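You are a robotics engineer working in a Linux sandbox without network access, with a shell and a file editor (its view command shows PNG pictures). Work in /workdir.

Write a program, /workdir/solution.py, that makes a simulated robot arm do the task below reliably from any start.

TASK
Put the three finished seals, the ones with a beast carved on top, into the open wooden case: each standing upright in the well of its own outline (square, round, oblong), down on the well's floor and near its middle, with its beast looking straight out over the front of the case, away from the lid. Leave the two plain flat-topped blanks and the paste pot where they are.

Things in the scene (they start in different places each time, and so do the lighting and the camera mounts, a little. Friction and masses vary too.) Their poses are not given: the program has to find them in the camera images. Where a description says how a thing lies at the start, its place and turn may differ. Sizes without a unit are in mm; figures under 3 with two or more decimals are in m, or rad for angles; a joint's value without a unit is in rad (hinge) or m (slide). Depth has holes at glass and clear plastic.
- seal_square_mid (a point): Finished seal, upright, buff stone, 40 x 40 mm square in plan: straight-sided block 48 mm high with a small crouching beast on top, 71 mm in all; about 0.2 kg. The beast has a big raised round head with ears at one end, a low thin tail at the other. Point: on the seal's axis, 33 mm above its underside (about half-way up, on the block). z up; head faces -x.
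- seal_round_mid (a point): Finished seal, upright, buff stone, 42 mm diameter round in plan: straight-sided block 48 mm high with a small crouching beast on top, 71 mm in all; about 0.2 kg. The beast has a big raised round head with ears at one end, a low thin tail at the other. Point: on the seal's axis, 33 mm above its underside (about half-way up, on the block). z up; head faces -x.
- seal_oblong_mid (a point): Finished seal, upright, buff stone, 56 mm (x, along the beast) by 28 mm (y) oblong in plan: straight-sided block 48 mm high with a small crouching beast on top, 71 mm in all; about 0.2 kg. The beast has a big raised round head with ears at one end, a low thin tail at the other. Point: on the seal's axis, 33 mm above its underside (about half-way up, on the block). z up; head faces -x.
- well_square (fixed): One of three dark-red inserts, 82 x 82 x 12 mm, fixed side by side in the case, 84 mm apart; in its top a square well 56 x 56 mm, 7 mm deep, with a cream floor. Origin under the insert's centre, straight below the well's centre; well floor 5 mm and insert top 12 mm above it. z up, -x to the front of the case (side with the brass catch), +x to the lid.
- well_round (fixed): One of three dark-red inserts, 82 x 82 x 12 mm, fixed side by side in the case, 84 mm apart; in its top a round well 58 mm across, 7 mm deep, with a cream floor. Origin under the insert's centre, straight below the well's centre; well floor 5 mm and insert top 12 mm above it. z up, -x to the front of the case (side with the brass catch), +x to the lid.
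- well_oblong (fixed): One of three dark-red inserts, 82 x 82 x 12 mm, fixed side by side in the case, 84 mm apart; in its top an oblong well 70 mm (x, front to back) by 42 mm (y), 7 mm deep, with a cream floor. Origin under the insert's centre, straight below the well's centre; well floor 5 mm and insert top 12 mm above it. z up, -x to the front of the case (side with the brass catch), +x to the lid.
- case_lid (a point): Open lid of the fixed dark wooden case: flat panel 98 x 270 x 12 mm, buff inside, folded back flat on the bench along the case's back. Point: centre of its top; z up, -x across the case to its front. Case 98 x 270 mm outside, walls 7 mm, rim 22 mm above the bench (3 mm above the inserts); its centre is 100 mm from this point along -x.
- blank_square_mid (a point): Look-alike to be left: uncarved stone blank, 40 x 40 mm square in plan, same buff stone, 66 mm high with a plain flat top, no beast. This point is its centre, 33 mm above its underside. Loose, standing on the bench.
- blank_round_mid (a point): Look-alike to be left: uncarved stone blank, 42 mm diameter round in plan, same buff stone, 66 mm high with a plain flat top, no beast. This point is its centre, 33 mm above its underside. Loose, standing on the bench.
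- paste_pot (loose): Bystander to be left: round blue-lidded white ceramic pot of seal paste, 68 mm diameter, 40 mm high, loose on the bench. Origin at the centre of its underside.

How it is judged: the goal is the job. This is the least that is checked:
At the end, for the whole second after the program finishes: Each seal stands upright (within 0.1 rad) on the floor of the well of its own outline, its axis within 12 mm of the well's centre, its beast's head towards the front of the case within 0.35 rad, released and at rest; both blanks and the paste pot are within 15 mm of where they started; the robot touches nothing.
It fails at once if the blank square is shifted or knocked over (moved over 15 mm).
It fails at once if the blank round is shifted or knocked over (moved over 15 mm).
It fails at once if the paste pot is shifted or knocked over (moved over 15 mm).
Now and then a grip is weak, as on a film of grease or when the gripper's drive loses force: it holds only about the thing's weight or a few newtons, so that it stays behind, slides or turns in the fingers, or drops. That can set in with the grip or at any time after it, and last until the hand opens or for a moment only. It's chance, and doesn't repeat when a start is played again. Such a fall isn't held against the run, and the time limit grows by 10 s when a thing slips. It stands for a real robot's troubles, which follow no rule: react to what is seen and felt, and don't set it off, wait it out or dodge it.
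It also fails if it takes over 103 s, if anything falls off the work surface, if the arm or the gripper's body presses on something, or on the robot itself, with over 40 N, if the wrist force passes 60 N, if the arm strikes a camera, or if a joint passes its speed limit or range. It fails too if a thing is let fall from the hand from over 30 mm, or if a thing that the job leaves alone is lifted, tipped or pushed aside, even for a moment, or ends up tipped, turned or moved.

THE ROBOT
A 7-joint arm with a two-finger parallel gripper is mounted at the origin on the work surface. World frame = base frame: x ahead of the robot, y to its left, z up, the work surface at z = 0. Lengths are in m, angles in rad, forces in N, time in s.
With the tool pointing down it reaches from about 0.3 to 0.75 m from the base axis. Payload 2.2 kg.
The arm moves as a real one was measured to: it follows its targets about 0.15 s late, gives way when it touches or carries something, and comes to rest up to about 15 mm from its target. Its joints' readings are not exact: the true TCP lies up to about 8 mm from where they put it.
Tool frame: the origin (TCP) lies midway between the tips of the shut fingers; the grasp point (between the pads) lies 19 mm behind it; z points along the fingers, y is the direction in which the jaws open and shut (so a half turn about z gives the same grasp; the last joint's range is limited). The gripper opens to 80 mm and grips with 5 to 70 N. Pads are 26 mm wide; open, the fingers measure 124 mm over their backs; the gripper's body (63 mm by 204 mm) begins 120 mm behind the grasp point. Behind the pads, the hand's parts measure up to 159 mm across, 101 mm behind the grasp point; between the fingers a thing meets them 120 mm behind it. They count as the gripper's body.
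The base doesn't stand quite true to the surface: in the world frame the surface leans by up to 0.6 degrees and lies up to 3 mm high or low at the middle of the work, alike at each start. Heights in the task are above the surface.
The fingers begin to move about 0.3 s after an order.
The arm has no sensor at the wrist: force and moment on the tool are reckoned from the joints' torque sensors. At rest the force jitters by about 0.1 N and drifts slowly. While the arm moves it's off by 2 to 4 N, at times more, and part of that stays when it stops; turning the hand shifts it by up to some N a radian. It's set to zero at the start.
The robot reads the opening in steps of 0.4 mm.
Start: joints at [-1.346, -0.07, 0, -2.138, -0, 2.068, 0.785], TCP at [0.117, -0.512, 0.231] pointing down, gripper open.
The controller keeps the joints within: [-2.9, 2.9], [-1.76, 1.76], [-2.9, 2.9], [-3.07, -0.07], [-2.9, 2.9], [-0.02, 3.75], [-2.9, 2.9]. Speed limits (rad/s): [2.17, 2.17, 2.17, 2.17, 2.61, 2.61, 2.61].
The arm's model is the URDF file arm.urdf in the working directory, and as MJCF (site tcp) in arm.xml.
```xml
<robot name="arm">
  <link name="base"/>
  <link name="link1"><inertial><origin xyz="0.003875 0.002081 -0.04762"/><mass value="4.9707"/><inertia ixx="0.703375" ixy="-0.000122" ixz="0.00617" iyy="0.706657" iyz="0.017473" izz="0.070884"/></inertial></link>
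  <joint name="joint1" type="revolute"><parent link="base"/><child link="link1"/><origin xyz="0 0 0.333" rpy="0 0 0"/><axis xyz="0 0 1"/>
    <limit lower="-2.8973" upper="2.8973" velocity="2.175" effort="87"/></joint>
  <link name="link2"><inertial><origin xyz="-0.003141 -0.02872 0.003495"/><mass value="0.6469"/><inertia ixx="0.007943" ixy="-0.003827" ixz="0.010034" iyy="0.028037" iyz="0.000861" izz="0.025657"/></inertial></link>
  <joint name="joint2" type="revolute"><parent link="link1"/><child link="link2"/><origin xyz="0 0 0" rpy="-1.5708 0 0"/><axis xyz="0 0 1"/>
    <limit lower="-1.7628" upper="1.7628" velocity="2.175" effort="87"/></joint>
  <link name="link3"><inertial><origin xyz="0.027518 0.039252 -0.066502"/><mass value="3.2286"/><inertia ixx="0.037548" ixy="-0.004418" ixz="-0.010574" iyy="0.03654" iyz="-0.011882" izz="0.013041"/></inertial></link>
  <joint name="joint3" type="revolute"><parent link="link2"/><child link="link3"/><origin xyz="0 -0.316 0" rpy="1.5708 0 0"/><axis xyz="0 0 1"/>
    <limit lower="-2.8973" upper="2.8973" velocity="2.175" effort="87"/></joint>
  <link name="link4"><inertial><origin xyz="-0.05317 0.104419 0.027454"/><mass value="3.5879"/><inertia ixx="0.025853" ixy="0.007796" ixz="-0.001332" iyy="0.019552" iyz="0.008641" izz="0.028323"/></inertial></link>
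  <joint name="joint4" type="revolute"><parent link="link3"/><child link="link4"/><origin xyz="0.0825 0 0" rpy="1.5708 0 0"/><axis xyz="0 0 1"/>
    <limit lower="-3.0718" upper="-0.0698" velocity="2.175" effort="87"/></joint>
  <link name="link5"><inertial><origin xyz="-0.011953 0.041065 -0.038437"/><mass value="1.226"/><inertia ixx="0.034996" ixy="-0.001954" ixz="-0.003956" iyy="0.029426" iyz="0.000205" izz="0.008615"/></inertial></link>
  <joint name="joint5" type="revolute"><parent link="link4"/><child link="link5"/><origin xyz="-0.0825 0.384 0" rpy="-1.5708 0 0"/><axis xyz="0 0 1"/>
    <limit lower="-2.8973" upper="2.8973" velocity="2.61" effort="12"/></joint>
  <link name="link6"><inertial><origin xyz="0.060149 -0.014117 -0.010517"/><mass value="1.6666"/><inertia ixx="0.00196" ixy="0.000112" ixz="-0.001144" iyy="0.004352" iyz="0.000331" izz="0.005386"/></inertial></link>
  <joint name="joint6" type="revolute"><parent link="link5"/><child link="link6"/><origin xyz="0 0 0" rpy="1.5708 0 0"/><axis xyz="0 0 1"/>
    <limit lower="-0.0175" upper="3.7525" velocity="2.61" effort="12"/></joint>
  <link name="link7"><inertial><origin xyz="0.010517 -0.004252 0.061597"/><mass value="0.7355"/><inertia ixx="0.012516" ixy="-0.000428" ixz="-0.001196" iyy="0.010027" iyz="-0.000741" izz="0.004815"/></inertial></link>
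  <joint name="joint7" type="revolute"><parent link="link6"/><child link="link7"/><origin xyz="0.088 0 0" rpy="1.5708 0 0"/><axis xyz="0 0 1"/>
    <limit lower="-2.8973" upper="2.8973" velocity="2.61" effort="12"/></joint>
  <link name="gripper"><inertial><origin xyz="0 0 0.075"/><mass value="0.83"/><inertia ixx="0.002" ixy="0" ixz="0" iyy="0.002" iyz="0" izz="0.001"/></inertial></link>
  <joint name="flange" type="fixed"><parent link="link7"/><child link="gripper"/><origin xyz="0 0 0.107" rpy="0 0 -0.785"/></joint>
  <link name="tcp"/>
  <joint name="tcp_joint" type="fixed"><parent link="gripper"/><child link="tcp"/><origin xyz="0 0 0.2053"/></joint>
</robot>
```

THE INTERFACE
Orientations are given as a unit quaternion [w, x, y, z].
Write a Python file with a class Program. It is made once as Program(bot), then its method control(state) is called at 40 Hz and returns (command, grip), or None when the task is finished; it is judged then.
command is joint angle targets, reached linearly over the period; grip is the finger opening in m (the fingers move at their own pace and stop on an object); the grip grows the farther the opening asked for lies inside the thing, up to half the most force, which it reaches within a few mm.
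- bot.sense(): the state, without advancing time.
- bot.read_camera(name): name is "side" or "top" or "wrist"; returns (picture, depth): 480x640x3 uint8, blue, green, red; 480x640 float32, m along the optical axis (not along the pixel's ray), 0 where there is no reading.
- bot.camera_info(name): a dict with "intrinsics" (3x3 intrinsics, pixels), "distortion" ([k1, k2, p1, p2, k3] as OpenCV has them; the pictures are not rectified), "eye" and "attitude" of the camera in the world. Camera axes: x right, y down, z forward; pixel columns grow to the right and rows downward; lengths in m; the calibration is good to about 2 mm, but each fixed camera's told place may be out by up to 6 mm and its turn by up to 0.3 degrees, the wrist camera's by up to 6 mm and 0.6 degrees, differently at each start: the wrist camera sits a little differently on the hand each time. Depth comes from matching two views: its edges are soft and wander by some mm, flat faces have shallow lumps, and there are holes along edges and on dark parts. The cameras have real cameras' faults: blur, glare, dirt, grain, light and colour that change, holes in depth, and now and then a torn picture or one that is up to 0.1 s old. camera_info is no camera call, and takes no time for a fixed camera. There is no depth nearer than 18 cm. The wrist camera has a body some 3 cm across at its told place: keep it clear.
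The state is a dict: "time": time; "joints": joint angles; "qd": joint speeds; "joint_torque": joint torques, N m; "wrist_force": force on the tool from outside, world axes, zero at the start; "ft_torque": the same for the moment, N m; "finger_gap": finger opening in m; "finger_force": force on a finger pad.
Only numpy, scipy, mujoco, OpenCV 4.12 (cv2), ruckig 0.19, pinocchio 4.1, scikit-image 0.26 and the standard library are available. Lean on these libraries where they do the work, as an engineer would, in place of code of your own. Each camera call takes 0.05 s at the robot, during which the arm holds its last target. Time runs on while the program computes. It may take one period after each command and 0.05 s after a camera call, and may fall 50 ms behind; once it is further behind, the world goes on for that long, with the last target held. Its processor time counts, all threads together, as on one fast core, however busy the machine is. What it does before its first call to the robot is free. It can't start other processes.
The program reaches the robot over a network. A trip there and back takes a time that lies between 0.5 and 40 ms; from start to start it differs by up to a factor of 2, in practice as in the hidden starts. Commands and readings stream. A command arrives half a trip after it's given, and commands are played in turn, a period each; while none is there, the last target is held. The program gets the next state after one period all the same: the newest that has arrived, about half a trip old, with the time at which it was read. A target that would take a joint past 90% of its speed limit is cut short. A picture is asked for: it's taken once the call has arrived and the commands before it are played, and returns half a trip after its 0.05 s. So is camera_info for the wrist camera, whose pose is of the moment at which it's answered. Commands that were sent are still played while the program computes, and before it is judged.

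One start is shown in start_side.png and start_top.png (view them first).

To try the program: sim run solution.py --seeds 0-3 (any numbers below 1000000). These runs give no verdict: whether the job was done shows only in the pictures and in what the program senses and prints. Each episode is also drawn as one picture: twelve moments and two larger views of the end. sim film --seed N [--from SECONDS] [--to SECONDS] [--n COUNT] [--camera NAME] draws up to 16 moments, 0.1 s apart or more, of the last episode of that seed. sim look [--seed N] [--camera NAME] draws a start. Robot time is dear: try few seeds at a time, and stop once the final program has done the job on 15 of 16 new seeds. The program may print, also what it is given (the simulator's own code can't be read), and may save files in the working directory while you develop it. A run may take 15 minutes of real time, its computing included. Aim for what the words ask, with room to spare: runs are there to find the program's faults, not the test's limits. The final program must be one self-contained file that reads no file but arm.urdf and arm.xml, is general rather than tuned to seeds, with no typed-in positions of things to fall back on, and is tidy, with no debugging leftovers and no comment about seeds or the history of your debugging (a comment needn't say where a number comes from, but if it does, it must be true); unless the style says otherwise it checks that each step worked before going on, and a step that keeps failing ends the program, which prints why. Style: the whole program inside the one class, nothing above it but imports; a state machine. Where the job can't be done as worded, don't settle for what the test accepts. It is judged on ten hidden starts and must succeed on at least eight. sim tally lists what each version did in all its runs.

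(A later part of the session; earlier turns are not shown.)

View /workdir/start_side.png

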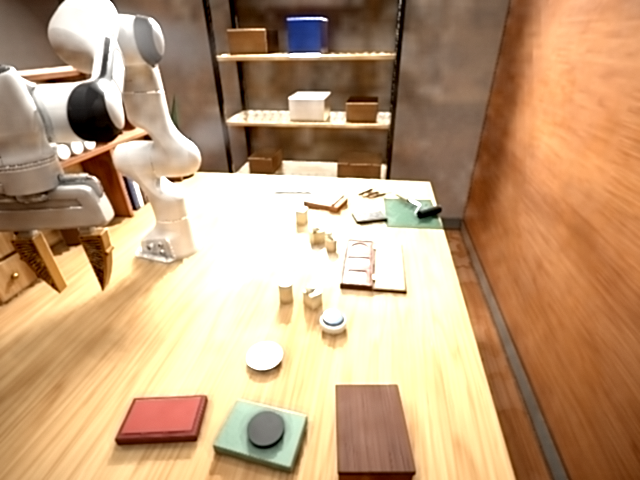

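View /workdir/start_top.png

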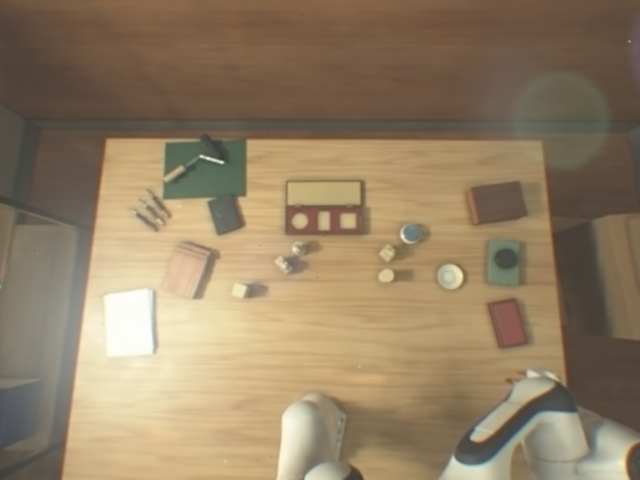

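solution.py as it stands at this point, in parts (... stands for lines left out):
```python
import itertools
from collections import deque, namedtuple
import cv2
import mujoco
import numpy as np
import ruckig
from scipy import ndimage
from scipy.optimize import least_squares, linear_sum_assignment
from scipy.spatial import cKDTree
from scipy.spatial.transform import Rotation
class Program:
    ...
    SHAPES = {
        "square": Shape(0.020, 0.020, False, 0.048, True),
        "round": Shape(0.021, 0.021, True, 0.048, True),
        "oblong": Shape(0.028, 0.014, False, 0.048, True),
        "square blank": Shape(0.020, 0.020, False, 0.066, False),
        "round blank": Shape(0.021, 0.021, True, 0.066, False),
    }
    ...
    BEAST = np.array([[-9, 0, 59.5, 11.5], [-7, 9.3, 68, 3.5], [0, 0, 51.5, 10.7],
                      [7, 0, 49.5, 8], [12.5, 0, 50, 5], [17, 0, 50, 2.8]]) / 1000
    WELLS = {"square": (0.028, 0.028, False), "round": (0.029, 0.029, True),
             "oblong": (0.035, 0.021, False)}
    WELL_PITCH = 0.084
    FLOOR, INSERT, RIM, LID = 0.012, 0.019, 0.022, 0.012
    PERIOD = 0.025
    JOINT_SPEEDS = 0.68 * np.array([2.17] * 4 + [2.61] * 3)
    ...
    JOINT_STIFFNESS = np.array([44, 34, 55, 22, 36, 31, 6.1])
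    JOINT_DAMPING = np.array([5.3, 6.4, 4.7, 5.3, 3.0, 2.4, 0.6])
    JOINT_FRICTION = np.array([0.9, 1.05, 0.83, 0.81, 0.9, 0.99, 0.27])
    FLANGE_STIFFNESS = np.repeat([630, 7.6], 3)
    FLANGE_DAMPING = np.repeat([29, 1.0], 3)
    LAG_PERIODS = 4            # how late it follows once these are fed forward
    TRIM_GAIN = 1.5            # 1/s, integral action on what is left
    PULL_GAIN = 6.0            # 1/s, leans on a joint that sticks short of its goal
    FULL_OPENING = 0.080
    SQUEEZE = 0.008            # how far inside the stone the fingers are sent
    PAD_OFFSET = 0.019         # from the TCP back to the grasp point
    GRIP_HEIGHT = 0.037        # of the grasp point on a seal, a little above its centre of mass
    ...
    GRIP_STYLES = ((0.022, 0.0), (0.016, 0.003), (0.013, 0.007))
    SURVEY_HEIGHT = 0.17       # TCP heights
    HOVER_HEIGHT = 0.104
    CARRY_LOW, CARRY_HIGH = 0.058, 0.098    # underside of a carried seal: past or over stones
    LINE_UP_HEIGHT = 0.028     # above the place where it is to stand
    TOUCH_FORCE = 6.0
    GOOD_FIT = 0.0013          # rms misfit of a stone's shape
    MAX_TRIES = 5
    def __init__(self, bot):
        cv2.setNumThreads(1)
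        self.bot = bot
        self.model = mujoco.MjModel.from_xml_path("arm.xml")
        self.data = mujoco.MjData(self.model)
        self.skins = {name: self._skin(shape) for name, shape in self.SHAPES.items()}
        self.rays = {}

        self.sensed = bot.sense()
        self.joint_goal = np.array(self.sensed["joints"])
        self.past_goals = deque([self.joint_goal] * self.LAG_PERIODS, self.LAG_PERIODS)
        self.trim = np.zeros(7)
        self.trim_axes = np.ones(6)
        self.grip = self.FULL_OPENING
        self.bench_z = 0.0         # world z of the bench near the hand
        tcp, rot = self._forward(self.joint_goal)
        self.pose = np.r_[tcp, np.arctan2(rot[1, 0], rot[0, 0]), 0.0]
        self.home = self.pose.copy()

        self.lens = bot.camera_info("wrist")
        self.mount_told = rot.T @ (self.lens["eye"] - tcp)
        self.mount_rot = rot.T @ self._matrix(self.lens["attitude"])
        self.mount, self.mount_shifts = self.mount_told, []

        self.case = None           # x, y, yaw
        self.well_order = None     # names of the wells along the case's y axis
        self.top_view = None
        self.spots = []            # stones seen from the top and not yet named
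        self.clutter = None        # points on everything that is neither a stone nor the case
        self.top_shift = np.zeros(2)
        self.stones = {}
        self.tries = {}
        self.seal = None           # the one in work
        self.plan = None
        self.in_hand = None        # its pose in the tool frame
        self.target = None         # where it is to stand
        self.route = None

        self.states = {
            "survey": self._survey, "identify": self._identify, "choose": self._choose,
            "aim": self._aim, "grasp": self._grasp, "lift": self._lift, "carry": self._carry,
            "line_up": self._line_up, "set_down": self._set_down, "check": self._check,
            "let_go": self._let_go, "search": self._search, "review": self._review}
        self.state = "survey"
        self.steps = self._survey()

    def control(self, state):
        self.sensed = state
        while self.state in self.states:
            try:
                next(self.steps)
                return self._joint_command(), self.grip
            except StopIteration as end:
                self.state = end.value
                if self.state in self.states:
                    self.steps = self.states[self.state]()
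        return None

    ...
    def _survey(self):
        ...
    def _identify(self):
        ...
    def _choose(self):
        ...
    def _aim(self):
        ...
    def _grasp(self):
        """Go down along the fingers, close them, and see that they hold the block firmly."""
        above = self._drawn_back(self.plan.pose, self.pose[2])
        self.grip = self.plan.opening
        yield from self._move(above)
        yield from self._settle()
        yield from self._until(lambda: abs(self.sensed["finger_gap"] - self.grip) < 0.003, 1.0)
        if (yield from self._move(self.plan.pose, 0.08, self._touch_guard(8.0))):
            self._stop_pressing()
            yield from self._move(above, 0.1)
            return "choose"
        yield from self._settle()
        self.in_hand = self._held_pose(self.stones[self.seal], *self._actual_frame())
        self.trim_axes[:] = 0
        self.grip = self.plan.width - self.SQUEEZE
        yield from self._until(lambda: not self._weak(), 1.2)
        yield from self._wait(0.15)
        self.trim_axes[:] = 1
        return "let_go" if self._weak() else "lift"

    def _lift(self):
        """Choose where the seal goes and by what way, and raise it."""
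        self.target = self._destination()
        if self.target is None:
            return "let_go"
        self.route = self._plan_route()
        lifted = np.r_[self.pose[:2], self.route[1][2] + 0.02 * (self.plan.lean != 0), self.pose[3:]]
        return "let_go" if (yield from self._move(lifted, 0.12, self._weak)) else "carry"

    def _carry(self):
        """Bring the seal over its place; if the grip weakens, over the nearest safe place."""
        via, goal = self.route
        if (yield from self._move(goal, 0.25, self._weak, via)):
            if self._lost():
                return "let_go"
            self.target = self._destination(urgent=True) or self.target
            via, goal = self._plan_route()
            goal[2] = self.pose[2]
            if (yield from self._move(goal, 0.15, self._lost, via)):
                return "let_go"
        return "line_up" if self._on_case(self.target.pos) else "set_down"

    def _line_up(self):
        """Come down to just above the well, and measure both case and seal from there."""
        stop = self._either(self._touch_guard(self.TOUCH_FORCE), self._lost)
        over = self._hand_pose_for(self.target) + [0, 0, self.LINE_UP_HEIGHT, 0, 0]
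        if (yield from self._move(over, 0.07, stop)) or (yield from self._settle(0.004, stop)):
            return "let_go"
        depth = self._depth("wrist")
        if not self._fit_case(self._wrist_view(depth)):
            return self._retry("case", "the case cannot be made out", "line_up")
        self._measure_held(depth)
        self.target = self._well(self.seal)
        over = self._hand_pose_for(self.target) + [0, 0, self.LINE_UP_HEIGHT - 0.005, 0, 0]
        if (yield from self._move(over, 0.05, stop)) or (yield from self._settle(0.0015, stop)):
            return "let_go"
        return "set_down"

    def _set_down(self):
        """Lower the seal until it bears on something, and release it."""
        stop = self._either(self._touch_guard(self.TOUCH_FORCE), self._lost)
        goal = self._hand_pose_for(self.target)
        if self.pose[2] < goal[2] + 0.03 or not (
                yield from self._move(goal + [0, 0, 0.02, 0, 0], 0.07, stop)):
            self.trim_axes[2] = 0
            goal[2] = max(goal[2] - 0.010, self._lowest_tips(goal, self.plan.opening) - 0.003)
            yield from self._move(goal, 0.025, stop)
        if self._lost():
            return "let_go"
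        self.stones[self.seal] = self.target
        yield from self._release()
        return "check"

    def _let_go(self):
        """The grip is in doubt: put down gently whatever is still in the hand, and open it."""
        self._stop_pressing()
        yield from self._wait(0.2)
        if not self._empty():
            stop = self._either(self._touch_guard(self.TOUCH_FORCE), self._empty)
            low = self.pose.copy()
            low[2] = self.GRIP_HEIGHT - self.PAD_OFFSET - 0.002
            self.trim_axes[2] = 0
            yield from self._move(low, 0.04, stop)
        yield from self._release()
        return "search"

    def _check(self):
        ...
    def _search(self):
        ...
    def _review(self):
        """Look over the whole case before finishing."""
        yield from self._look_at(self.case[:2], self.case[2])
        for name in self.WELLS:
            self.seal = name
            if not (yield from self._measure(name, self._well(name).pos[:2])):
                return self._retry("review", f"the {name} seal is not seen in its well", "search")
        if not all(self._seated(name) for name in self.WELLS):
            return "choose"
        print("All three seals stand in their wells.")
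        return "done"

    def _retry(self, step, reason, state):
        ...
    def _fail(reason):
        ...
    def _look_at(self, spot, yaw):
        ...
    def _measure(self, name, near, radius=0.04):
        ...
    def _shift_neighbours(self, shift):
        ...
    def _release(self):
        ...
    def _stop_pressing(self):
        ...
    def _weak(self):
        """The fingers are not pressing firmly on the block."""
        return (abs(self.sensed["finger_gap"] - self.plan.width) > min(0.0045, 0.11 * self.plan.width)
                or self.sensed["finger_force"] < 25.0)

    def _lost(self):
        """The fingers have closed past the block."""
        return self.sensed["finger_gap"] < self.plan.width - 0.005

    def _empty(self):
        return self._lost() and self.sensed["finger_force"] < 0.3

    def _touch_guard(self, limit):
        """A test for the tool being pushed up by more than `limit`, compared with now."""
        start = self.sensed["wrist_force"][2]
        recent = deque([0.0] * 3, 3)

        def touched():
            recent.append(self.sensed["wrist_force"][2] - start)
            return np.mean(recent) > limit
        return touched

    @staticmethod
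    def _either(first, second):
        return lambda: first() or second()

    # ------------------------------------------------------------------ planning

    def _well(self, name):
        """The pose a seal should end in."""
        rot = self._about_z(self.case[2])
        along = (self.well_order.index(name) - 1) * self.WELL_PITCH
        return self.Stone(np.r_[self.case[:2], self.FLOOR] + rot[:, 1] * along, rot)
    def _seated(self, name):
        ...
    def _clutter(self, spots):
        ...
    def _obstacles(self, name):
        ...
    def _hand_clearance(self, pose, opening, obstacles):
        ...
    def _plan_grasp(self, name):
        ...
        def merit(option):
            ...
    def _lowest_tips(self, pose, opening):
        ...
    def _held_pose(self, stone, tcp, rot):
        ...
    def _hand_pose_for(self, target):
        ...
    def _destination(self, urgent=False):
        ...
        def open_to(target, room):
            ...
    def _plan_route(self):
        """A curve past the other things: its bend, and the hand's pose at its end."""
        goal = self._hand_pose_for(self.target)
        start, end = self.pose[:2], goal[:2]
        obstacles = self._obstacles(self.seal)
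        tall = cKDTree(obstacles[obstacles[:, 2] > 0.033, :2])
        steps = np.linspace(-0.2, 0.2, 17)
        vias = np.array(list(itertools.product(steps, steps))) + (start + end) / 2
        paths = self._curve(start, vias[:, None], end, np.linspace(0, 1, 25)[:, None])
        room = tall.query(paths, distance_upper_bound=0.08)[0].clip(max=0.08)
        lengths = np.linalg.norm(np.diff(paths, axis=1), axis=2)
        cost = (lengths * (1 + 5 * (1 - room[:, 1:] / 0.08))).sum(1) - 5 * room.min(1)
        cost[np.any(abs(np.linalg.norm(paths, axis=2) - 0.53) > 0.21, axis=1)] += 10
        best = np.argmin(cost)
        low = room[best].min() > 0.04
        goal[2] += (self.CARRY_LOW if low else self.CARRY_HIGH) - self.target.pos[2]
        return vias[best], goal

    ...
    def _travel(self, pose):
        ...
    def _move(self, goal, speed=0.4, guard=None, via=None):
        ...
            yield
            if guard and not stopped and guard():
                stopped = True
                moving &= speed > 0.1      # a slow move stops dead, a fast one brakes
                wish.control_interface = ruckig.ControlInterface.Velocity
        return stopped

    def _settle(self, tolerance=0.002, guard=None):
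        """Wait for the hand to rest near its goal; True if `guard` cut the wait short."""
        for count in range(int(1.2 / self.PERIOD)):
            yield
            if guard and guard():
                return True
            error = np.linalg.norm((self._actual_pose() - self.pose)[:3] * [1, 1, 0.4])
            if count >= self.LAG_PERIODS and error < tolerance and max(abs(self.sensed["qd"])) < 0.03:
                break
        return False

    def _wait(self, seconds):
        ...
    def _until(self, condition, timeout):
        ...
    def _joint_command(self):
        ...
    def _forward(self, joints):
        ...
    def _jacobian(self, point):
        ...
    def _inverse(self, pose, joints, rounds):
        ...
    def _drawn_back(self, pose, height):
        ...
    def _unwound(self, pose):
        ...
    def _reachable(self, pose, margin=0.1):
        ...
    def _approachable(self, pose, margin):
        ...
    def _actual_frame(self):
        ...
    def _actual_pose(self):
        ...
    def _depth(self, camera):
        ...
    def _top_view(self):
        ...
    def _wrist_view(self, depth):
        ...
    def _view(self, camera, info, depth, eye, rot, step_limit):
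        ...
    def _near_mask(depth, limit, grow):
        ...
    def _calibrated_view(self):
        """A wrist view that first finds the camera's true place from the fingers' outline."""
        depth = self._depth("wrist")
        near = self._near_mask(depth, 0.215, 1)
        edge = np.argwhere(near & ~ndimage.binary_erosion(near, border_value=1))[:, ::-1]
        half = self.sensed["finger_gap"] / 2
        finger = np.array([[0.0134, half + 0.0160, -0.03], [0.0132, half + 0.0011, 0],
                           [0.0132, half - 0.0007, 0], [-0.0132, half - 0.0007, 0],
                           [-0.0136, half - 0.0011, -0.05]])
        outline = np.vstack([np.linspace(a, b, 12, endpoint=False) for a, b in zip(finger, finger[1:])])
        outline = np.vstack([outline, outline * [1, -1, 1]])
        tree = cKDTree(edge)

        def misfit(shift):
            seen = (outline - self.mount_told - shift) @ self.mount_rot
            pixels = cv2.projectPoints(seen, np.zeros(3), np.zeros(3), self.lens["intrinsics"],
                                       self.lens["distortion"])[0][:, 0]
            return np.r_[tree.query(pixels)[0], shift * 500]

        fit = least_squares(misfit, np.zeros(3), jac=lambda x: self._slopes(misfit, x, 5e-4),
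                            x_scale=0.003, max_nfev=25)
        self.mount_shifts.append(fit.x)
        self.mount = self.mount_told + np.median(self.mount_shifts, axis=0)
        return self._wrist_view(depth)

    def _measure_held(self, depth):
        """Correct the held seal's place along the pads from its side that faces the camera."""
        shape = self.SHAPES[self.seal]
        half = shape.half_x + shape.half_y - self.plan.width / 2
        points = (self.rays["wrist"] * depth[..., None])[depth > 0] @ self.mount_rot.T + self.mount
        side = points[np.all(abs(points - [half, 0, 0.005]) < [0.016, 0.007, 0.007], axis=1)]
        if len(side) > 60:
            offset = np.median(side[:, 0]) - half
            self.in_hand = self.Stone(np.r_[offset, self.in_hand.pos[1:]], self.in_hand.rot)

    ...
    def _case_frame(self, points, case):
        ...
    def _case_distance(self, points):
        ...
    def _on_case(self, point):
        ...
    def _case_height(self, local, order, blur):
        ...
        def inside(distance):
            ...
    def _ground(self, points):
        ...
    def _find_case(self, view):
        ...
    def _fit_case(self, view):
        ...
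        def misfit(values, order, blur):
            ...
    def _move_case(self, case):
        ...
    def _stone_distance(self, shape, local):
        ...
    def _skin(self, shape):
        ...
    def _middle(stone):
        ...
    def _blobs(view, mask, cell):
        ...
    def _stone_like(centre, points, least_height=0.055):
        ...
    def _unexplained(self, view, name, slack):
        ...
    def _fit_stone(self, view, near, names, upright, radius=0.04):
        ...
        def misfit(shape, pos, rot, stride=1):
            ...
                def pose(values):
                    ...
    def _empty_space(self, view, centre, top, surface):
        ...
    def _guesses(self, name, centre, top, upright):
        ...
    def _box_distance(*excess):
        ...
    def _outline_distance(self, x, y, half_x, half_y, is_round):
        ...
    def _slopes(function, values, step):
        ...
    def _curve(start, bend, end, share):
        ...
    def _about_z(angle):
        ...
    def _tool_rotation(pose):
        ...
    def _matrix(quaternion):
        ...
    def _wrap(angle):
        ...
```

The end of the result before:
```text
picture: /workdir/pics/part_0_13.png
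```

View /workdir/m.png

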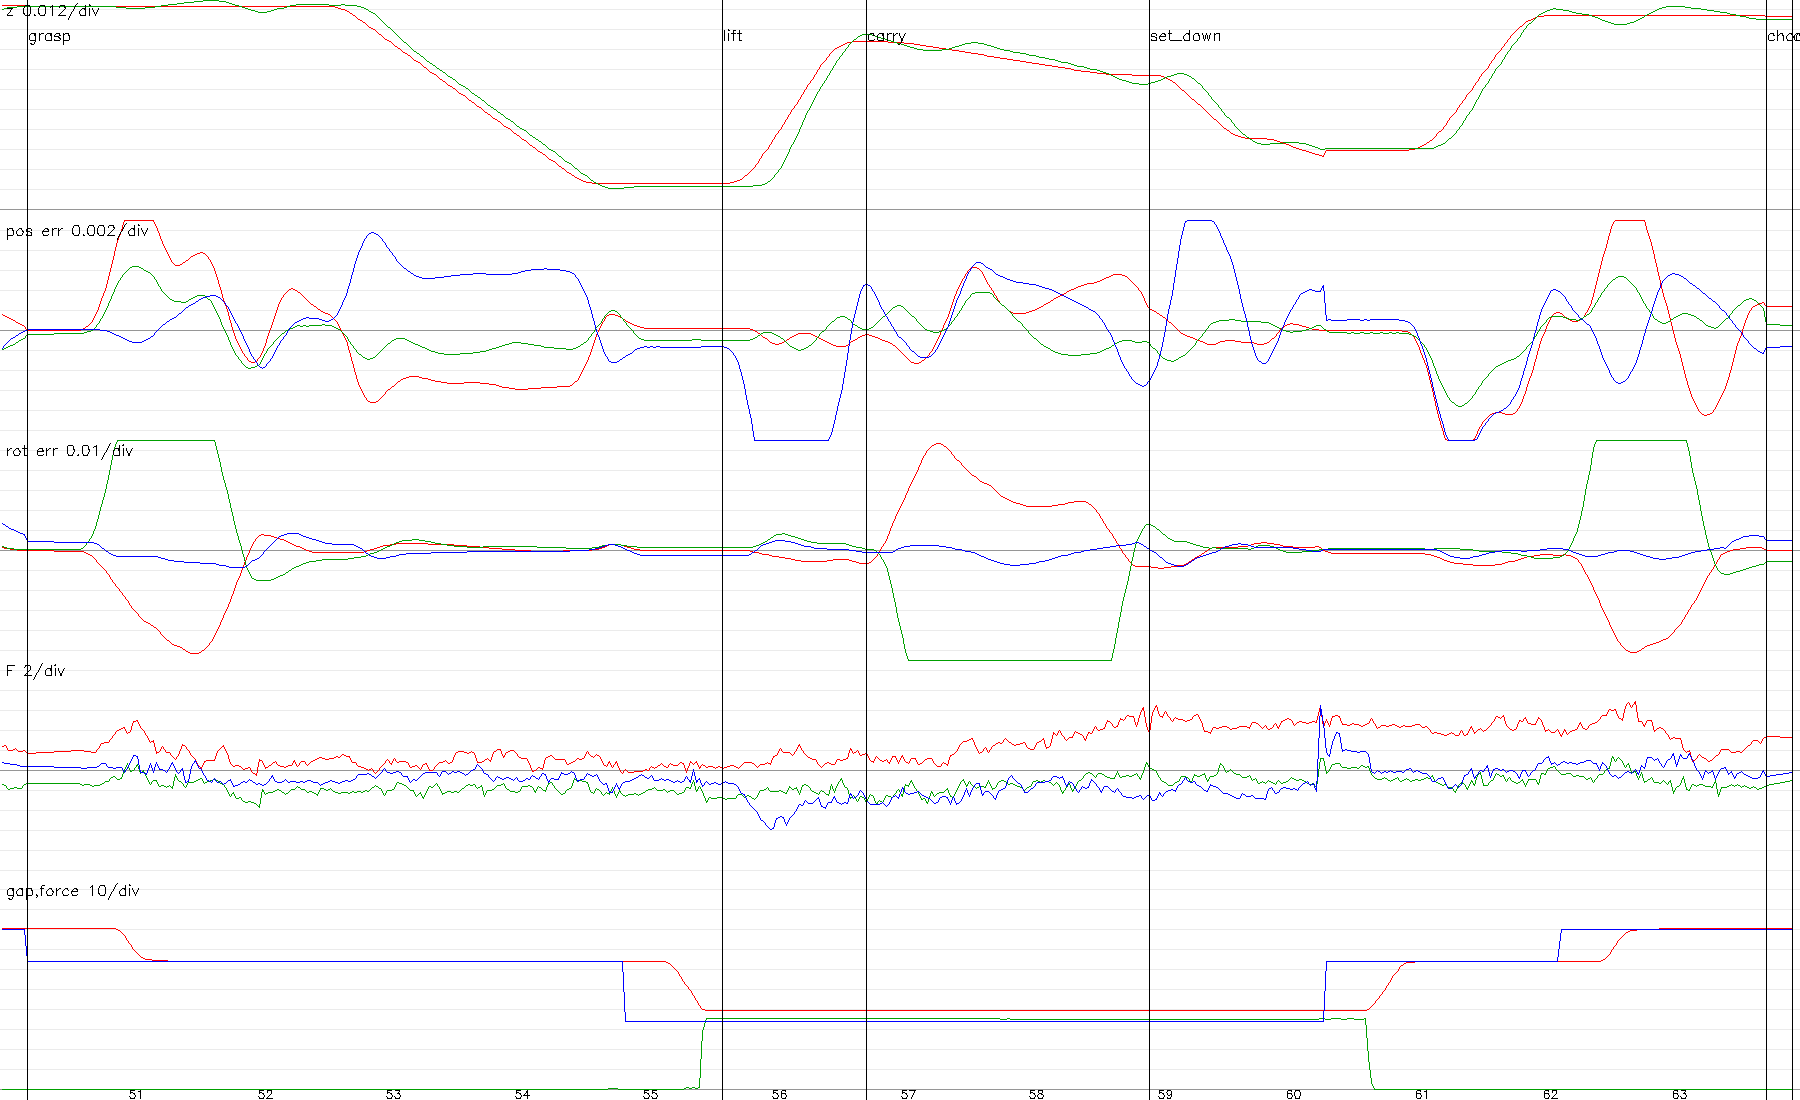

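```bash
cd /workdir; python - <<'E'
s=open('solution.py').read()
def between(a,b,new):
    global s
    i=s.index(a); j=s.index(b,i); s=s[:i]+new+s[j:]
def rep(a,b):
    global s
    assert s.count(a)==1,(a,s.count(a)); s=s.replace(a,b)
between("    def _touch_guard","    # ------------------------------------------------------------------ planning",'''    def _lower(self, goal, speed, give_up):
        """Go down until the tool bears on something or `give_up` holds; True if either did."""
        rest = np.mean(self.upward_forces)

        def pushed(limit):
            return np.mean(list(self.upward_forces)[-3:]) - rest > limit

        while (yield from self._move(goal, speed, lambda: give_up() or pushed(self.TOUCH_FORCE))):
            yield from self._wait(0.15)     # a real touch lasts
            if give_up() or pushed(0.7 * self.TOUCH_FORCE):
                return True
        return False

''')
rep('''        self.sensed = state
''','''        self.sensed = state
        self.upward_forces.append(state["wrist_force"][2])
''')
rep('''        self.trim = np.zeros(7)
        self.trim_axes = np.ones(6)
''','''        self.upward_forces = deque(maxlen=8)
        self.trim = np.zeros(7)
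        self.trim_axes = np.ones(6)     # 0 for an axis along which the hand may be in contact
''')
rep('''        if (yield from self._move(self.plan.pose, 0.08, self._touch_guard(8.0))):
''','''        if (yield from self._lower(self.plan.pose, 0.08, lambda: False)):
            print(f"The fingers met something on the way to the {self.seal} seal; trying again.")
''')
rep('''        stop = self._either(self._touch_guard(self.TOUCH_FORCE), self._lost)
        over = self._hand_pose_for(self.target) + [0, 0, self.LINE_UP_HEIGHT, 0, 0]
        if (yield from self._move(over, 0.07, stop)) or (yield from self._settle(0.004, stop)):
            return "let_go"
''','''        over = self._hand_pose_for(self.target) + [0, 0, self.LINE_UP_HEIGHT, 0, 0]
        if (yield from self._lower(over, 0.07, self._lost)):
            return "let_go"
        yield from self._settle(0.004)
''')
rep('''        if (yield from self._move(over, 0.05, stop)) or (yield from self._settle(0.0015, stop)):
            return "let_go"
''','''        if (yield from self._lower(over, 0.05, self._lost)):
            return "let_go"
        yield from self._settle(0.0015)
''')
between('''        stop = self._either(self._touch_guard(self.TOUCH_FORCE), self._lost)
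        goal''','''        if self._lost():
            return "let_go"
        self.stones''','''        goal = self._hand_pose_for(self.target)
        down = False
        if self.pose[2] > goal[2] + 0.03:
            down = yield from self._lower(goal + [0, 0, 0.022, 0, 0], 0.07, self._lost)
        if not down:
            self.trim_axes[2] = 0
            goal[2] = max(goal[2] - 0.010, self._lowest_tips(goal, self.plan.opening) - 0.003)
            yield from self._lower(goal, 0.025, self._lost)
''')
rep('''        self._stop_pressing()
        yield from self._wait(0.2)
''','''        print(f"The grip on the {self.seal} seal is in doubt; putting it down to grip it anew.")
        self._stop_pressing()
        yield from self._wait(0.2)
''')
rep('''            stop = self._either(self._touch_guard(self.TOUCH_FORCE), self._empty)
''','')
rep("yield from self._move(low, 0.04, stop)","yield from self._lower(low, 0.04, self._empty)")
rep('''            self.target = self._destination(urgent=True) or''','''            print(f"The grip on the {self.seal} seal has weakened; making for the nearest safe place.")
            self.target = self._destination(urgent=True) or''')
rep('''        if self.target is None:
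            return "let_go"
        self.route''','''        if self.target is None:
            print(f"There is no place that this grip can bring the {self.seal} seal to.")
            return "let_go"
        self.route''')
between("    def _settle(","    def _wait",'''    def _settle(self, tolerance=0.002):
        """Wait for the hand to come to rest near its goal."""
        def at_rest():
            error = (self._actual_pose() - self.pose)[:3] * [1, 1, 0.4]
            return np.linalg.norm(error) < tolerance and np.max(np.abs(self.sensed["qd"])) < 0.03

        yield from self._wait(0.125)
        yield from self._until(at_rest, 1.1)

''')
rep('["finger_force"] < 25.0','["finger_force"] < 20.0')
between("        finger = np.array([[0.0134","        outline = np.vstack([np.lin",'''        # A finger's outline as the camera sees it, in the tool frame: back, tip and pad's far edge.
        finger = np.array([[13.4, 16.0, -33], [13.2, 1.1, -3], [13.2, -0.7, -3], [-13.2, -0.7, -3],
                           [-13.6, -1.1, -53]]) / 1000 + [0, half, 0]
''')
rep("[half, 0, 0.005]","[half, 0, 0.002]")
rep('''        print("All three seals stand in their wells.")
''','''        offsets = [np.linalg.norm((self.stones[name].pos - self._well(name).pos)[:2]) for name in self.WELLS]
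        print(f"All three seals stand in their wells, at most {1000 * max(offsets):.1f} mm off the middle.")
''')
open('solution.py','w').write(s)
E
awk 'length>105{print FILENAME":"FNR": "length}' solution.py; sed -n 1,620p solution.py | head -c 29000
```

```text
solution.py:171: 108
solution.py:341: 109
solution.py:342: 108
solution.py:457: 108
import itertools
from collections import deque, namedtuple

import cv2
import mujoco
import numpy as np
import ruckig
from scipy import ndimage
from scipy.optimize import least_squares, linear_sum_assignment
from scipy.spatial import cKDTree
from scipy.spatial.transform import Rotation


class Program:
    """Puts the three carved seals into their wells.

    A state machine: each state is a generator that yields once per control period and
    returns the name of the next state.

        survey -> identify -> choose -> review -> done
        choose -> aim -> grasp -> lift -> carry -> line_up -> set_down -> check -> choose
        a weak or lost grip -> let_go -> search -> choose

    The top camera gives a rough map. Everything that is handled is measured with the wrist
    camera, by fitting its known shape to the depth picture.

    Heights are above the bench. A hand pose is [x, y, height, yaw, pitch], pointing straight
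    down at pitch 0. A stone's pose is that of the centre of its underside.
    """

    Shape = namedtuple("Shape", "half_x half_y round height carved")
    Stone = namedtuple("Stone", "pos rot")
    View = namedtuple("View", "points valid smooth eye")
    Grasp = namedtuple("Grasp", "pose width opening clearance lean turn")

    SHAPES = {
        "square": Shape(0.020, 0.020, False, 0.048, True),
        "round": Shape(0.021, 0.021, True, 0.048, True),
        "oblong": Shape(0.028, 0.014, False, 0.048, True),
        "square blank": Shape(0.020, 0.020, False, 0.066, False),
        "round blank": Shape(0.021, 0.021, True, 0.066, False),
    }
    # The beast as balls (x, |y|, z, radius): head, ears, back and tail.
    BEAST = np.array([[-9, 0, 59.5, 11.5], [-7, 9.3, 68, 3.5], [0, 0, 51.5, 10.7],
                      [7, 0, 49.5, 8], [12.5, 0, 50, 5], [17, 0, 50, 2.8]]) / 1000
    WELLS = {"square": (0.028, 0.028, False), "round": (0.029, 0.029, True),
             "oblong": (0.035, 0.021, False)}
    WELL_PITCH = 0.084
    FLOOR, INSERT, RIM, LID = 0.012, 0.019, 0.022, 0.012

    PERIOD = 0.025
    JOINT_SPEEDS = 0.68 * np.array([2.17] * 4 + [2.61] * 3)
    # How the arm follows its targets, fitted to logged motions: springs and dampers at the
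    # joints and at the flange, and dry friction in the joints.
    JOINT_STIFFNESS = np.array([44, 34, 55, 22, 36, 31, 6.1])
    JOINT_DAMPING = np.array([5.3, 6.4, 4.7, 5.3, 3.0, 2.4, 0.6])
    JOINT_FRICTION = np.array([0.9, 1.05, 0.83, 0.81, 0.9, 0.99, 0.27])
    FLANGE_STIFFNESS = np.repeat([630, 7.6], 3)
    FLANGE_DAMPING = np.repeat([29, 1.0], 3)
    LAG_PERIODS = 4            # how late it follows once these are fed forward
    TRIM_GAIN = 1.5            # 1/s, integral action on what is left
    PULL_GAIN = 6.0            # 1/s, leans on a joint that sticks short of its goal
    FULL_OPENING = 0.080
    SQUEEZE = 0.008            # how far inside the stone the fingers are sent
    PAD_OFFSET = 0.019         # from the TCP back to the grasp point
    GRIP_HEIGHT = 0.037        # of the grasp point on a seal, a little above its centre of mass
    # Play between fingers and seal, and extra height: roomy, or slim for a crowded seal.
    GRIP_STYLES = ((0.022, 0.0), (0.016, 0.003), (0.013, 0.007))
    SURVEY_HEIGHT = 0.17       # TCP heights
    HOVER_HEIGHT = 0.104
    CARRY_LOW, CARRY_HIGH = 0.058, 0.098    # underside of a carried seal: past or over stones
    LINE_UP_HEIGHT = 0.028     # above the place where it is to stand
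    TOUCH_FORCE = 6.0
    GOOD_FIT = 0.0013          # rms misfit of a stone's shape
    MAX_TRIES = 5

    def __init__(self, bot):
        cv2.setNumThreads(1)
        self.bot = bot
        self.model = mujoco.MjModel.from_xml_path("arm.xml")
        self.data = mujoco.MjData(self.model)
        self.skins = {name: self._skin(shape) for name, shape in self.SHAPES.items()}
        self.rays = {}

        self.sensed = bot.sense()
        self.joint_goal = np.array(self.sensed["joints"])
        self.past_goals = deque([self.joint_goal] * self.LAG_PERIODS, self.LAG_PERIODS)
        self.upward_forces = deque(maxlen=8)
        self.trim = np.zeros(7)
        self.trim_axes = np.ones(6)     # 0 for an axis along which the hand may be in contact
        self.grip = self.FULL_OPENING
        self.bench_z = 0.0         # world z of the bench near the hand
        tcp, rot = self._forward(self.joint_goal)
        self.pose = np.r_[tcp, np.arctan2(rot[1, 0], rot[0, 0]), 0.0]
        self.home = self.pose.copy()

        self.lens = bot.camera_info("wrist")
        self.mount_told = rot.T @ (self.lens["eye"] - tcp)
        self.mount_rot = rot.T @ self._matrix(self.lens["attitude"])
        self.mount, self.mount_shifts = self.mount_told, []

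        self.case = None           # x, y, yaw
        self.well_order = None     # names of the wells along the case's y axis
        self.top_view = None
        self.spots = []            # stones seen from the top and not yet named
        self.clutter = None        # points on everything that is neither a stone nor the case
        self.top_shift = np.zeros(2)
        self.stones = {}
        self.tries = {}
        self.seal = None           # the one in work
        self.plan = None
        self.in_hand = None        # its pose in the tool frame
        self.target = None         # where it is to stand
        self.route = None

        self.states = {
            "survey": self._survey, "identify": self._identify, "choose": self._choose,
            "aim": self._aim, "grasp": self._grasp, "lift": self._lift, "carry": self._carry,
            "line_up": self._line_up, "set_down": self._set_down, "check": self._check,
            "let_go": self._let_go, "search": self._search, "review": self._review}
        self.state = "survey"
        self.steps = self._survey()

    def control(self, state):
        self.sensed = state
        self.upward_forces.append(state["wrist_force"][2])
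        while self.state in self.states:
            try:
                next(self.steps)
                return self._joint_command(), self.grip
            except StopIteration as end:
                self.state = end.value
                if self.state in self.states:
                    self.steps = self.states[self.state]()
        return None

    # ------------------------------------------------------------------ states

    def _survey(self):
        """Map the bench from the top camera while the arm is out of its way."""
        view = self._top_view()
        self.case = self._find_case(view)
        blobs = self._blobs(view, view.points[..., 2] > 0.042, 0.006)
        self.spots = [centre for centre, points in blobs if self._stone_like(centre, points)]
        if self.case is None or len(self.spots) < len(self.SHAPES):
            yield from self._wait(0.3)
            return self._retry("survey", "the case and five stones are not all in sight", "survey")
        self.top_view = view
        self.clutter = self._clutter(self.spots)
        return "identify"

    def _identify(self):
        """Name each stone and each well from close by."""
        self.stones, found = {}, []
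        waiting = sorted(self.spots, key=lambda spot: np.linalg.norm(spot - self.pose[:2]))
        while waiting:
            group = [spot for spot in waiting if np.linalg.norm(spot - waiting[0]) < 0.2
                     and abs(spot[0] - waiting[0][0]) < 0.09]
            yield from self._look_at((np.min(group, 0) + np.max(group, 0)) / 2, 0.0)
            view = self._calibrated_view()
            for spot in group:
                fits = self._fit_stone(view, spot, list(self.SHAPES), upright=True)
                if fits:
                    found.append((spot, fits))
            waiting = [spot for spot in waiting if not any(spot is done for done in group)]
        names = list(self.SHAPES)
        misfit = np.array([[fits[name][0] for name in names] for _, fits in found])
        rows, columns = linear_sum_assignment(misfit.reshape(-1, len(names)))
        if len(rows) < len(names) or misfit[rows, columns].max() > 1.5 * self.GOOD_FIT:
            return self._retry("identify", "the stones could not be told apart", "identify")
        self.stones = {names[column]: found[row][1][names[column]][1] for row, column in zip(rows, columns)}
        spots = [found[row][0] for row in rows]
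        self.top_shift = np.median([stone.pos[:2] - spot
                                    for stone, spot in zip(self.stones.values(), spots)], axis=0)
        self.clutter = self._clutter(spots) + np.r_[self.top_shift, 0]

        yield from self._look_at(self.case[:2], self.case[2])
        if not self._fit_case(self._calibrated_view()):
            return self._retry("identify", "the wells could not be told apart", "identify")
        return "choose"

    def _choose(self):
        """Take next the seal that leaves the fingers most room."""
        yield
        todo = [name for name in self.WELLS if not self._seated(name)]
        if not todo:
            return "review"
        plans = {name: self._plan_grasp(name) for name in todo}
        todo = [name for name in todo if plans[name]]
        if not todo:
            return self._fail("no remaining seal can be gripped without touching something else")
        self.seal = max(todo, key=lambda name: (
            name == self.seal, plans[name].clearance
            - 0.005 * np.linalg.norm(plans[name].pose[:2] - self.pose[:2])))
        self.plan = plans[self.seal]
        return self._retry(self.seal, f"the {self.seal} seal would not go into its well", "aim")

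    def _aim(self):
        """Measure the seal from just above, with the hand turned as it will grip."""
        stone = self.stones[self.seal]
        middle = self._middle(stone)
        self.grip = self.FULL_OPENING
        height = self.HOVER_HEIGHT + max(stone.pos[2] - 0.003, 0)
        yield from self._travel([*middle[:2], height, self.plan.pose[3], 0])
        yield from self._settle()
        if not (yield from self._measure(self.seal, middle[:2])):
            return "search"
        self._shift_neighbours(self._middle(self.stones[self.seal]) - middle)
        self.plan = self._plan_grasp(self.seal)
        if self.plan is None:
            return "choose"
        if abs(self.plan.pose[3] - self.pose[3]) > 0.5:
            return self._retry((self.seal, "aim"), f"the {self.seal} seal's pose stays unclear", "aim")
        return "grasp"

    def _grasp(self):
        """Go down along the fingers, close them, and see that they hold the block firmly."""
        above = self._drawn_back(self.plan.pose, self.pose[2])
        self.grip = self.plan.opening
        yield from self._move(above)
        yield from self._settle()
        yield from self._until(lambda: abs(self.sensed["finger_gap"] - self.grip) < 0.003, 1.0)
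        if (yield from self._lower(self.plan.pose, 0.08, lambda: False)):
            print(f"The fingers met something on the way to the {self.seal} seal; trying again.")
            self._stop_pressing()
            yield from self._move(above, 0.1)
            return "choose"
        yield from self._settle()
        self.in_hand = self._held_pose(self.stones[self.seal], *self._actual_frame())
        self.trim_axes[:] = 0
        self.grip = self.plan.width - self.SQUEEZE
        yield from self._until(lambda: not self._weak(), 1.2)
        yield from self._wait(0.15)
        self.trim_axes[:] = 1
        return "let_go" if self._weak() else "lift"

    def _lift(self):
        """Choose where the seal goes and by what way, and raise it."""
        self.target = self._destination()
        if self.target is None:
            print(f"There is no place that this grip can bring the {self.seal} seal to.")
            return "let_go"
        self.route = self._plan_route()
        lifted = np.r_[self.pose[:2], self.route[1][2] + 0.02 * (self.plan.lean != 0), self.pose[3:]]
        return "let_go" if (yield from self._move(lifted, 0.12, self._weak)) else "carry"

    def _carry(self):
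        """Bring the seal over its place; if the grip weakens, over the nearest safe place."""
        via, goal = self.route
        if (yield from self._move(goal, 0.25, self._weak, via)):
            if self._lost():
                return "let_go"
            print(f"The grip on the {self.seal} seal has weakened; making for the nearest safe place.")
            self.target = self._destination(urgent=True) or self.target
            via, goal = self._plan_route()
            goal[2] = self.pose[2]
            if (yield from self._move(goal, 0.15, self._lost, via)):
                return "let_go"
        return "line_up" if self._on_case(self.target.pos) else "set_down"

    def _line_up(self):
        """Come down to just above the well, and measure both case and seal from there."""
        over = self._hand_pose_for(self.target) + [0, 0, self.LINE_UP_HEIGHT, 0, 0]
        if (yield from self._lower(over, 0.07, self._lost)):
            return "let_go"
        yield from self._settle(0.004)
        depth = self._depth("wrist")
        if not self._fit_case(self._wrist_view(depth)):
            return self._retry("case", "the case cannot be made out", "line_up")
        self._measure_held(depth)
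        self.target = self._well(self.seal)
        over = self._hand_pose_for(self.target) + [0, 0, self.LINE_UP_HEIGHT - 0.005, 0, 0]
        if (yield from self._lower(over, 0.05, self._lost)):
            return "let_go"
        yield from self._settle(0.0015)
        return "set_down"

    def _set_down(self):
        """Lower the seal until it bears on something, and release it."""
        goal = self._hand_pose_for(self.target)
        down = False
        if self.pose[2] > goal[2] + 0.03:
            down = yield from self._lower(goal + [0, 0, 0.022, 0, 0], 0.07, self._lost)
        if not down:
            self.trim_axes[2] = 0
            goal[2] = max(goal[2] - 0.010, self._lowest_tips(goal, self.plan.opening) - 0.003)
            yield from self._lower(goal, 0.025, self._lost)
        if self._lost():
            return "let_go"
        self.stones[self.seal] = self.target
        yield from self._release()
        return "check"

    def _let_go(self):
        """The grip is in doubt: put down gently whatever is still in the hand, and open it."""
        print(f"The grip on the {self.seal} seal is in doubt; putting it down to grip it anew.")
        self._stop_pressing()
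        yield from self._wait(0.2)
        if not self._empty():
            low = self.pose.copy()
            low[2] = self.GRIP_HEIGHT - self.PAD_OFFSET - 0.002
            self.trim_axes[2] = 0
            yield from self._lower(low, 0.04, self._empty)
        yield from self._release()
        return "search"

    def _check(self):
        """See where the released seal stands."""
        seen = yield from self._measure(self.seal, self._middle(self.stones[self.seal])[:2])
        return "choose" if seen else "search"

    def _search(self):
        """Find the seal again: below the hand, then from higher up, then from the top camera."""
        near = self.pose[:2].copy()
        if (yield from self._measure(self.seal, near, 0.08)):
            return "choose"
        yield from self._look_at(near, self.pose[3])
        if (yield from self._measure(self.seal, near, 0.25)):
            return "choose"
        yield from self._travel(self.home)
        yield from self._settle(0.01)
        view = self._top_view()
        view.points[..., :2] += self.top_shift
        strays = self._blobs(view, self._unexplained(view, self.seal, 0.012), 0.006)
        strays = [centre for centre, points in strays if self._stone_like(centre, points, 0.02)]
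        for centre in sorted(strays, key=lambda centre: np.linalg.norm(centre - near))[:3]:
            yield from self._look_at(centre, np.arctan2(centre[1], centre[0]))
            if (yield from self._measure(self.seal, centre, 0.08)):
                return "choose"
        return self._fail(f"the {self.seal} seal is nowhere to be found within reach")

    def _review(self):
        """Look over the whole case before finishing."""
        yield from self._look_at(self.case[:2], self.case[2])
        for name in self.WELLS:
            self.seal = name
            if not (yield from self._measure(name, self._well(name).pos[:2])):
                return self._retry("review", f"the {name} seal is not seen in its well", "search")
        if not all(self._seated(name) for name in self.WELLS):
            return "choose"
        offsets = [np.linalg.norm((self.stones[name].pos - self._well(name).pos)[:2]) for name in self.WELLS]
        print(f"All three seals stand in their wells, at most {1000 * max(offsets):.1f} mm off the middle.")
        return "done"

    def _retry(self, step, reason, state):
        """Count a try at a step, and give up once it has had too many."""
        self.tries[step] = self.tries.get(step, 0) + 1
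        return state if self.tries[step] <= self.MAX_TRIES else self._fail(reason)

    @staticmethod
    def _fail(reason):
        print(f"Stopped: {reason}.")
        return "failed"

    # ------------------------------------------------------------------ steps shared by states

    def _look_at(self, spot, yaw):
        """Bring the wrist camera straight over a spot."""
        tcp = spot - (self._tool_rotation([0, 0, 0, yaw, 0]) @ self.mount_told)[:2]
        pose = self._unwound(np.r_[tcp, self.SURVEY_HEIGHT, yaw, 0])
        if not self._reachable(pose):
            bearing = np.arctan2(spot[1], spot[0])
            reach = np.clip(np.linalg.norm(spot) - self.mount_told[0], 0.33, 0.72)
            pose = [reach * np.cos(bearing), reach * np.sin(bearing), self.SURVEY_HEIGHT, bearing, 0]
        self.grip = self.FULL_OPENING
        yield from self._travel(pose)
        yield from self._settle(0.006)

    def _measure(self, name, near, radius=0.04):
        """Update a seal's pose from the wrist camera; False if it is not seen there."""
        for _ in range(2):
            view = self._wrist_view(self._depth("wrist"))
            if self._on_case(near):
                self._fit_case(view)
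            for upright in (True, False):
                fits = self._fit_stone(view, near, [name], upright, radius)
                if fits and fits[name][0] < self.GOOD_FIT:
                    self.stones[name] = fits[name][1]
                    return True
            yield from self._wait(0.1)
        return False

    def _shift_neighbours(self, shift):
        """A small shift of the seal between two views is the arm's error, and so its neighbours' too."""
        here = self.stones[self.seal].pos
        for name, stone in self.stones.items():
            if (name != self.seal and np.linalg.norm(stone.pos - here) < 0.15
                    and np.linalg.norm(shift) < 0.01 and not self._on_case(stone.pos)):
                self.stones[name] = stone._replace(pos=stone.pos + shift * [1, 1, 0])

    def _release(self):
        """Open the fingers and draw them back clear of the stones."""
        self._stop_pressing()
        self.trim_axes[:] = 0
        self.grip = self.plan.opening
        yield from self._until(lambda: self.sensed["finger_gap"] > self.grip - 0.003, 1.5)
        self.trim_axes[:] = 1
        height = max(self.HOVER_HEIGHT + self.FLOOR, self.pose[2])
        clear = np.r_[self.pose[:2], height, self.pose[3], 0]
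        yield from self._move(self._drawn_back(self.pose, height), 0.15)
        self.grip = self.FULL_OPENING
        yield from self._move(clear)
        yield from self._until(lambda: self.sensed["finger_gap"] > self.grip - 0.004, 1.0)
        yield from self._settle(0.006)

    def _stop_pressing(self):
        """Raise the goal to where the hand has been held up."""
        self.pose[2] = max(self.pose[2], self._actual_pose()[2] - 0.001)
        self.joint_goal, _ = self._inverse(self.pose, self.joint_goal, 3)
        self.past_goals.extend([self.joint_goal] * self.LAG_PERIODS)

    def _weak(self):
        """The fingers are not pressing firmly on the block."""
        return (abs(self.sensed["finger_gap"] - self.plan.width) > min(0.0045, 0.11 * self.plan.width)
                or self.sensed["finger_force"] < 20.0)

    def _lost(self):
        """The fingers have closed past the block."""
        return self.sensed["finger_gap"] < self.plan.width - 0.005

    def _empty(self):
        return self._lost() and self.sensed["finger_force"] < 0.3

    def _lower(self, goal, speed, give_up):
        """Go down until the tool bears on something or `give_up` holds; True if either did."""
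        rest = np.mean(self.upward_forces)

        def pushed(limit):
            return np.mean(list(self.upward_forces)[-3:]) - rest > limit

        while (yield from self._move(goal, speed, lambda: give_up() or pushed(self.TOUCH_FORCE))):
            yield from self._wait(0.15)     # a real touch lasts
            if give_up() or pushed(0.7 * self.TOUCH_FORCE):
                return True
        return False

    # ------------------------------------------------------------------ planning

    def _well(self, name):
        """The pose a seal should end in."""
        rot = self._about_z(self.case[2])
        along = (self.well_order.index(name) - 1) * self.WELL_PITCH
        return self.Stone(np.r_[self.case[:2], self.FLOOR] + rot[:, 1] * along, rot)

    def _seated(self, name):
        stone, well = self.stones[name], self._well(name)
        offset = stone.pos - well.pos
        return (np.linalg.norm(offset[:2]) < 0.006 and abs(offset[2]) < 0.0035
                and stone.rot[2, 2] > np.cos(0.07) and stone.rot[:, 0] @ well.rot[:, 0] > np.cos(0.15))

    def _clutter(self, spots):
        """Points of the top view on whatever is neither the case nor a stone at one of the spots."""
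        mask = self.top_view.smooth & (self.top_view.points[..., 2] > 0.009)
        points = self.top_view.points[mask]
        mask[mask] = ((cKDTree(spots).query(points[:, :2])[0] > 0.042)
                      & (self._case_distance(points) > 0.015))
        return np.vstack([np.zeros((1, 3))] + [blob for _, blob in self._blobs(self.top_view, mask, 0.006)])

    def _obstacles(self, name):
        """Points on everything but the named seal and the case."""
        return np.vstack([self.clutter] + [self.skins[other] @ stone.rot.T + stone.pos
                                           for other, stone in self.stones.items() if other != name])

    def _hand_clearance(self, pose, opening, obstacles):
        """Least distance from the fingers, gripper body and camera to the obstacles."""
        local = (obstacles - pose[:3]) @ self._tool_rotation(pose)
        local = local[np.linalg.norm(local, axis=1) < 0.25]
        x, y, behind = abs(local[:, 0]), abs(local[:, 1]), -local[:, 2]
        thickness = np.interp(behind, [0, 0.04, 0.12], [0.016, 0.022, 0.040])
        fingers = self._box_distance(x - 0.013, y - opening / 2 - thickness, -behind)
        body = self._box_distance(x - 0.032, y - 0.102, 0.139 - behind)
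        camera = np.linalg.norm(local - self.mount_told, axis=1) - 0.03
        return np.min(np.r_[fingers, body, camera, 1.0])

    def _plan_grasp(self, name):
        """The best grip on a seal's block, standing or fallen; None if there is no safe one."""
        stone, shape, well = self.stones[name], self.SHAPES[name], self._well(name)
        obstacles = self._obstacles(name)
        axis = stone.rot[:, 2]
        options = []
        for turn in np.arange(0, 2 * np.pi - 0.01, np.pi / (12 if shape.round else 2)):
            jaw = stone.rot @ self._about_z(turn)[:, 1]
            if abs(jaw[2]) > (0.15 if shape.round and axis[2] < 0.8 else 0.5):
                continue
            yaw = np.arctan2(-jaw[0], jaw[1])
            tilt = np.arctan2(axis @ [np.cos(yaw), np.sin(yaw), 0], axis[2])
            width = 2 * (shape.half_y if abs(np.cos(turn)) > 0.5 else shape.half_x)
            final = np.r_[well.pos[:2], self.FLOOR + self.GRIP_HEIGHT - self.PAD_OFFSET,
                          self.case[2] + turn, 0]
            # A fallen seal is gripped aslant, so that the hand can stand it up.
            leans = [0.0] if abs(tilt) < 0.6 else np.sign(tilt) * np.radians([45, 60, 30])
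            for lean, (play, higher) in itertools.product(leans, self.GRIP_STYLES):
                pose = np.r_[0, 0, 0, yaw, tilt - lean if abs(tilt) > 0.07 else 0.0]
                pose[:3] = (stone.pos + axis * self.GRIP_HEIGHT
                            + self._tool_rotation(pose)[:, 2] * self.PAD_OFFSET)
                opening = min(width + play, self.FULL_OPENING)
                lift = max(self._lowest_tips(pose, opening) - pose[2], 0 if lean else higher)
                pose[2] += lift
                room = min(self._hand_clearance(pose, opening, obstacles), play / 2 + 0.004)
                if room > 0.002 and lift < 0.02:
                    grasp = self.Grasp(self._unwound(pose), width, opening, room, lean, turn)
                    options.append((grasp, final))

        def merit(option):
            grasp, final = option
            swing = abs(self._wrap(grasp.pose[3] - self.pose[3])) + abs(self._wrap(grasp.turn)) * 0.7
            return grasp.clearance - 0.0005 * swing - 0.02 * grasp.width

        options.sort(key=merit, reverse=True)
        # Room for the fingers counts most; then, that the same grip can serve the well.
        for least, direct in itertools.product((0.007, 0.0), (True, False)):
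            for grasp, final in options:
                if grasp.clearance < least or not self._approachable(grasp.pose, 0.15):
                    continue
                if not direct or (not grasp.lean and self._approachable(final, 0.15)
                                  and self._hand_clearance(final, grasp.opening, obstacles) > 0.003):
                    return grasp
        return None

    def _lowest_tips(self, pose, opening):
        """The least TCP height at which the fingertips clear the bench and the case."""
        tips = np.array([[x, y, 0] for x in (-0.016, 0, 0.016)
                         for y in np.linspace(-1, 1, 25) * (opening / 2 + 0.016)])
        tips = tips @ self._tool_rotation(pose).T
        return np.max(self._ground(tips + pose[:3]) - tips[:, 2]) + 0.004

    def _held_pose(self, stone, tcp, rot):
        """A seal's pose in the tool frame once the pads have centred and squared it."""
        nominal = np.diag([1.0, -1, -1]) @ self._about_z(-self.plan.turn)
        seen = rot.T @ stone.rot
        pitch = np.arctan2(seen[0, 2], -seen[2, 2])
        held = Rotation.from_euler("y", -pitch).as_matrix() @ nominal
        middle = rot.T @ (stone.pos + stone.rot[:, 2] * self.GRIP_HEIGHT - tcp) * [1, 0, 1]
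        return self.Stone(middle - held[:, 2] * self.GRIP_HEIGHT, held)

    def _hand_pose_for(self, target):
        """The hand pose that brings the held seal to a pose."""
        rot = target.rot @ self.in_hand.rot.T
        yaw, pitch = np.arctan2(rot[0, 1], -rot[1, 1]), np.arctan2(-rot[2, 0], -rot[2, 2])
        return self._unwound(np.r_[target.pos - rot @ self.in_hand.pos, yaw, pitch])

    def _destination(self, urgent=False):
        """Where to stand the held seal: in its well if this grip can serve it, or else on the
        nearest free spot of the bench. When urgent, whichever of the two is nearer."""
        obstacles = self._obstacles(self.seal)
        here = self.pose[:2]

        def open_to(target, room):
            pose = self._hand_pose_for(target)
            return (not (urgent and abs(pose[3] - self.pose[3]) > 1.0)
                    and self._hand_clearance(pose, self.plan.opening, obstacles) > room
                    and self._approachable(pose, 0.1))

        well = self._well(self.seal)
        if self.plan.lean or not open_to(well, 0.0):
            well = None
        if well and not urgent:
            return well
        steps = np.linspace(-0.2, 0.2, 27)
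        spots = np.array(list(itertools.product(steps, steps))) + here
        room = cKDTree(obstacles[:, :2]).query(spots)[0]
        free = ((room > (0.05 if urgent else 0.07)) & (self._case_distance(spots) > 0.04)
                & (abs(np.linalg.norm(spots, axis=1) - 0.5) < 0.17))
        spots = sorted(spots[free], key=lambda spot: np.linalg.norm(spot - here))
        for spot in spots[:4] + spots[4:80:8]:
            if well and np.linalg.norm(well.pos[:2] - here) < np.linalg.norm(spot - here) + 0.04:
                break
            for swing in (0, 0.8, -0.8, 1.6, -1.6, 2.4, -2.4):
                yaw = self.pose[3] - self.plan.turn + swing
                target = self.Stone(np.r_[spot, 0], self._about_z(yaw))
                if open_to(target, 0.01):
                    return target
        return well

    def _plan_route(self):
        """A curve past the other things: its bend, and the hand's pose at its end."""
        goal = self._hand_pose_for(self.target)
        start, end = sel
```

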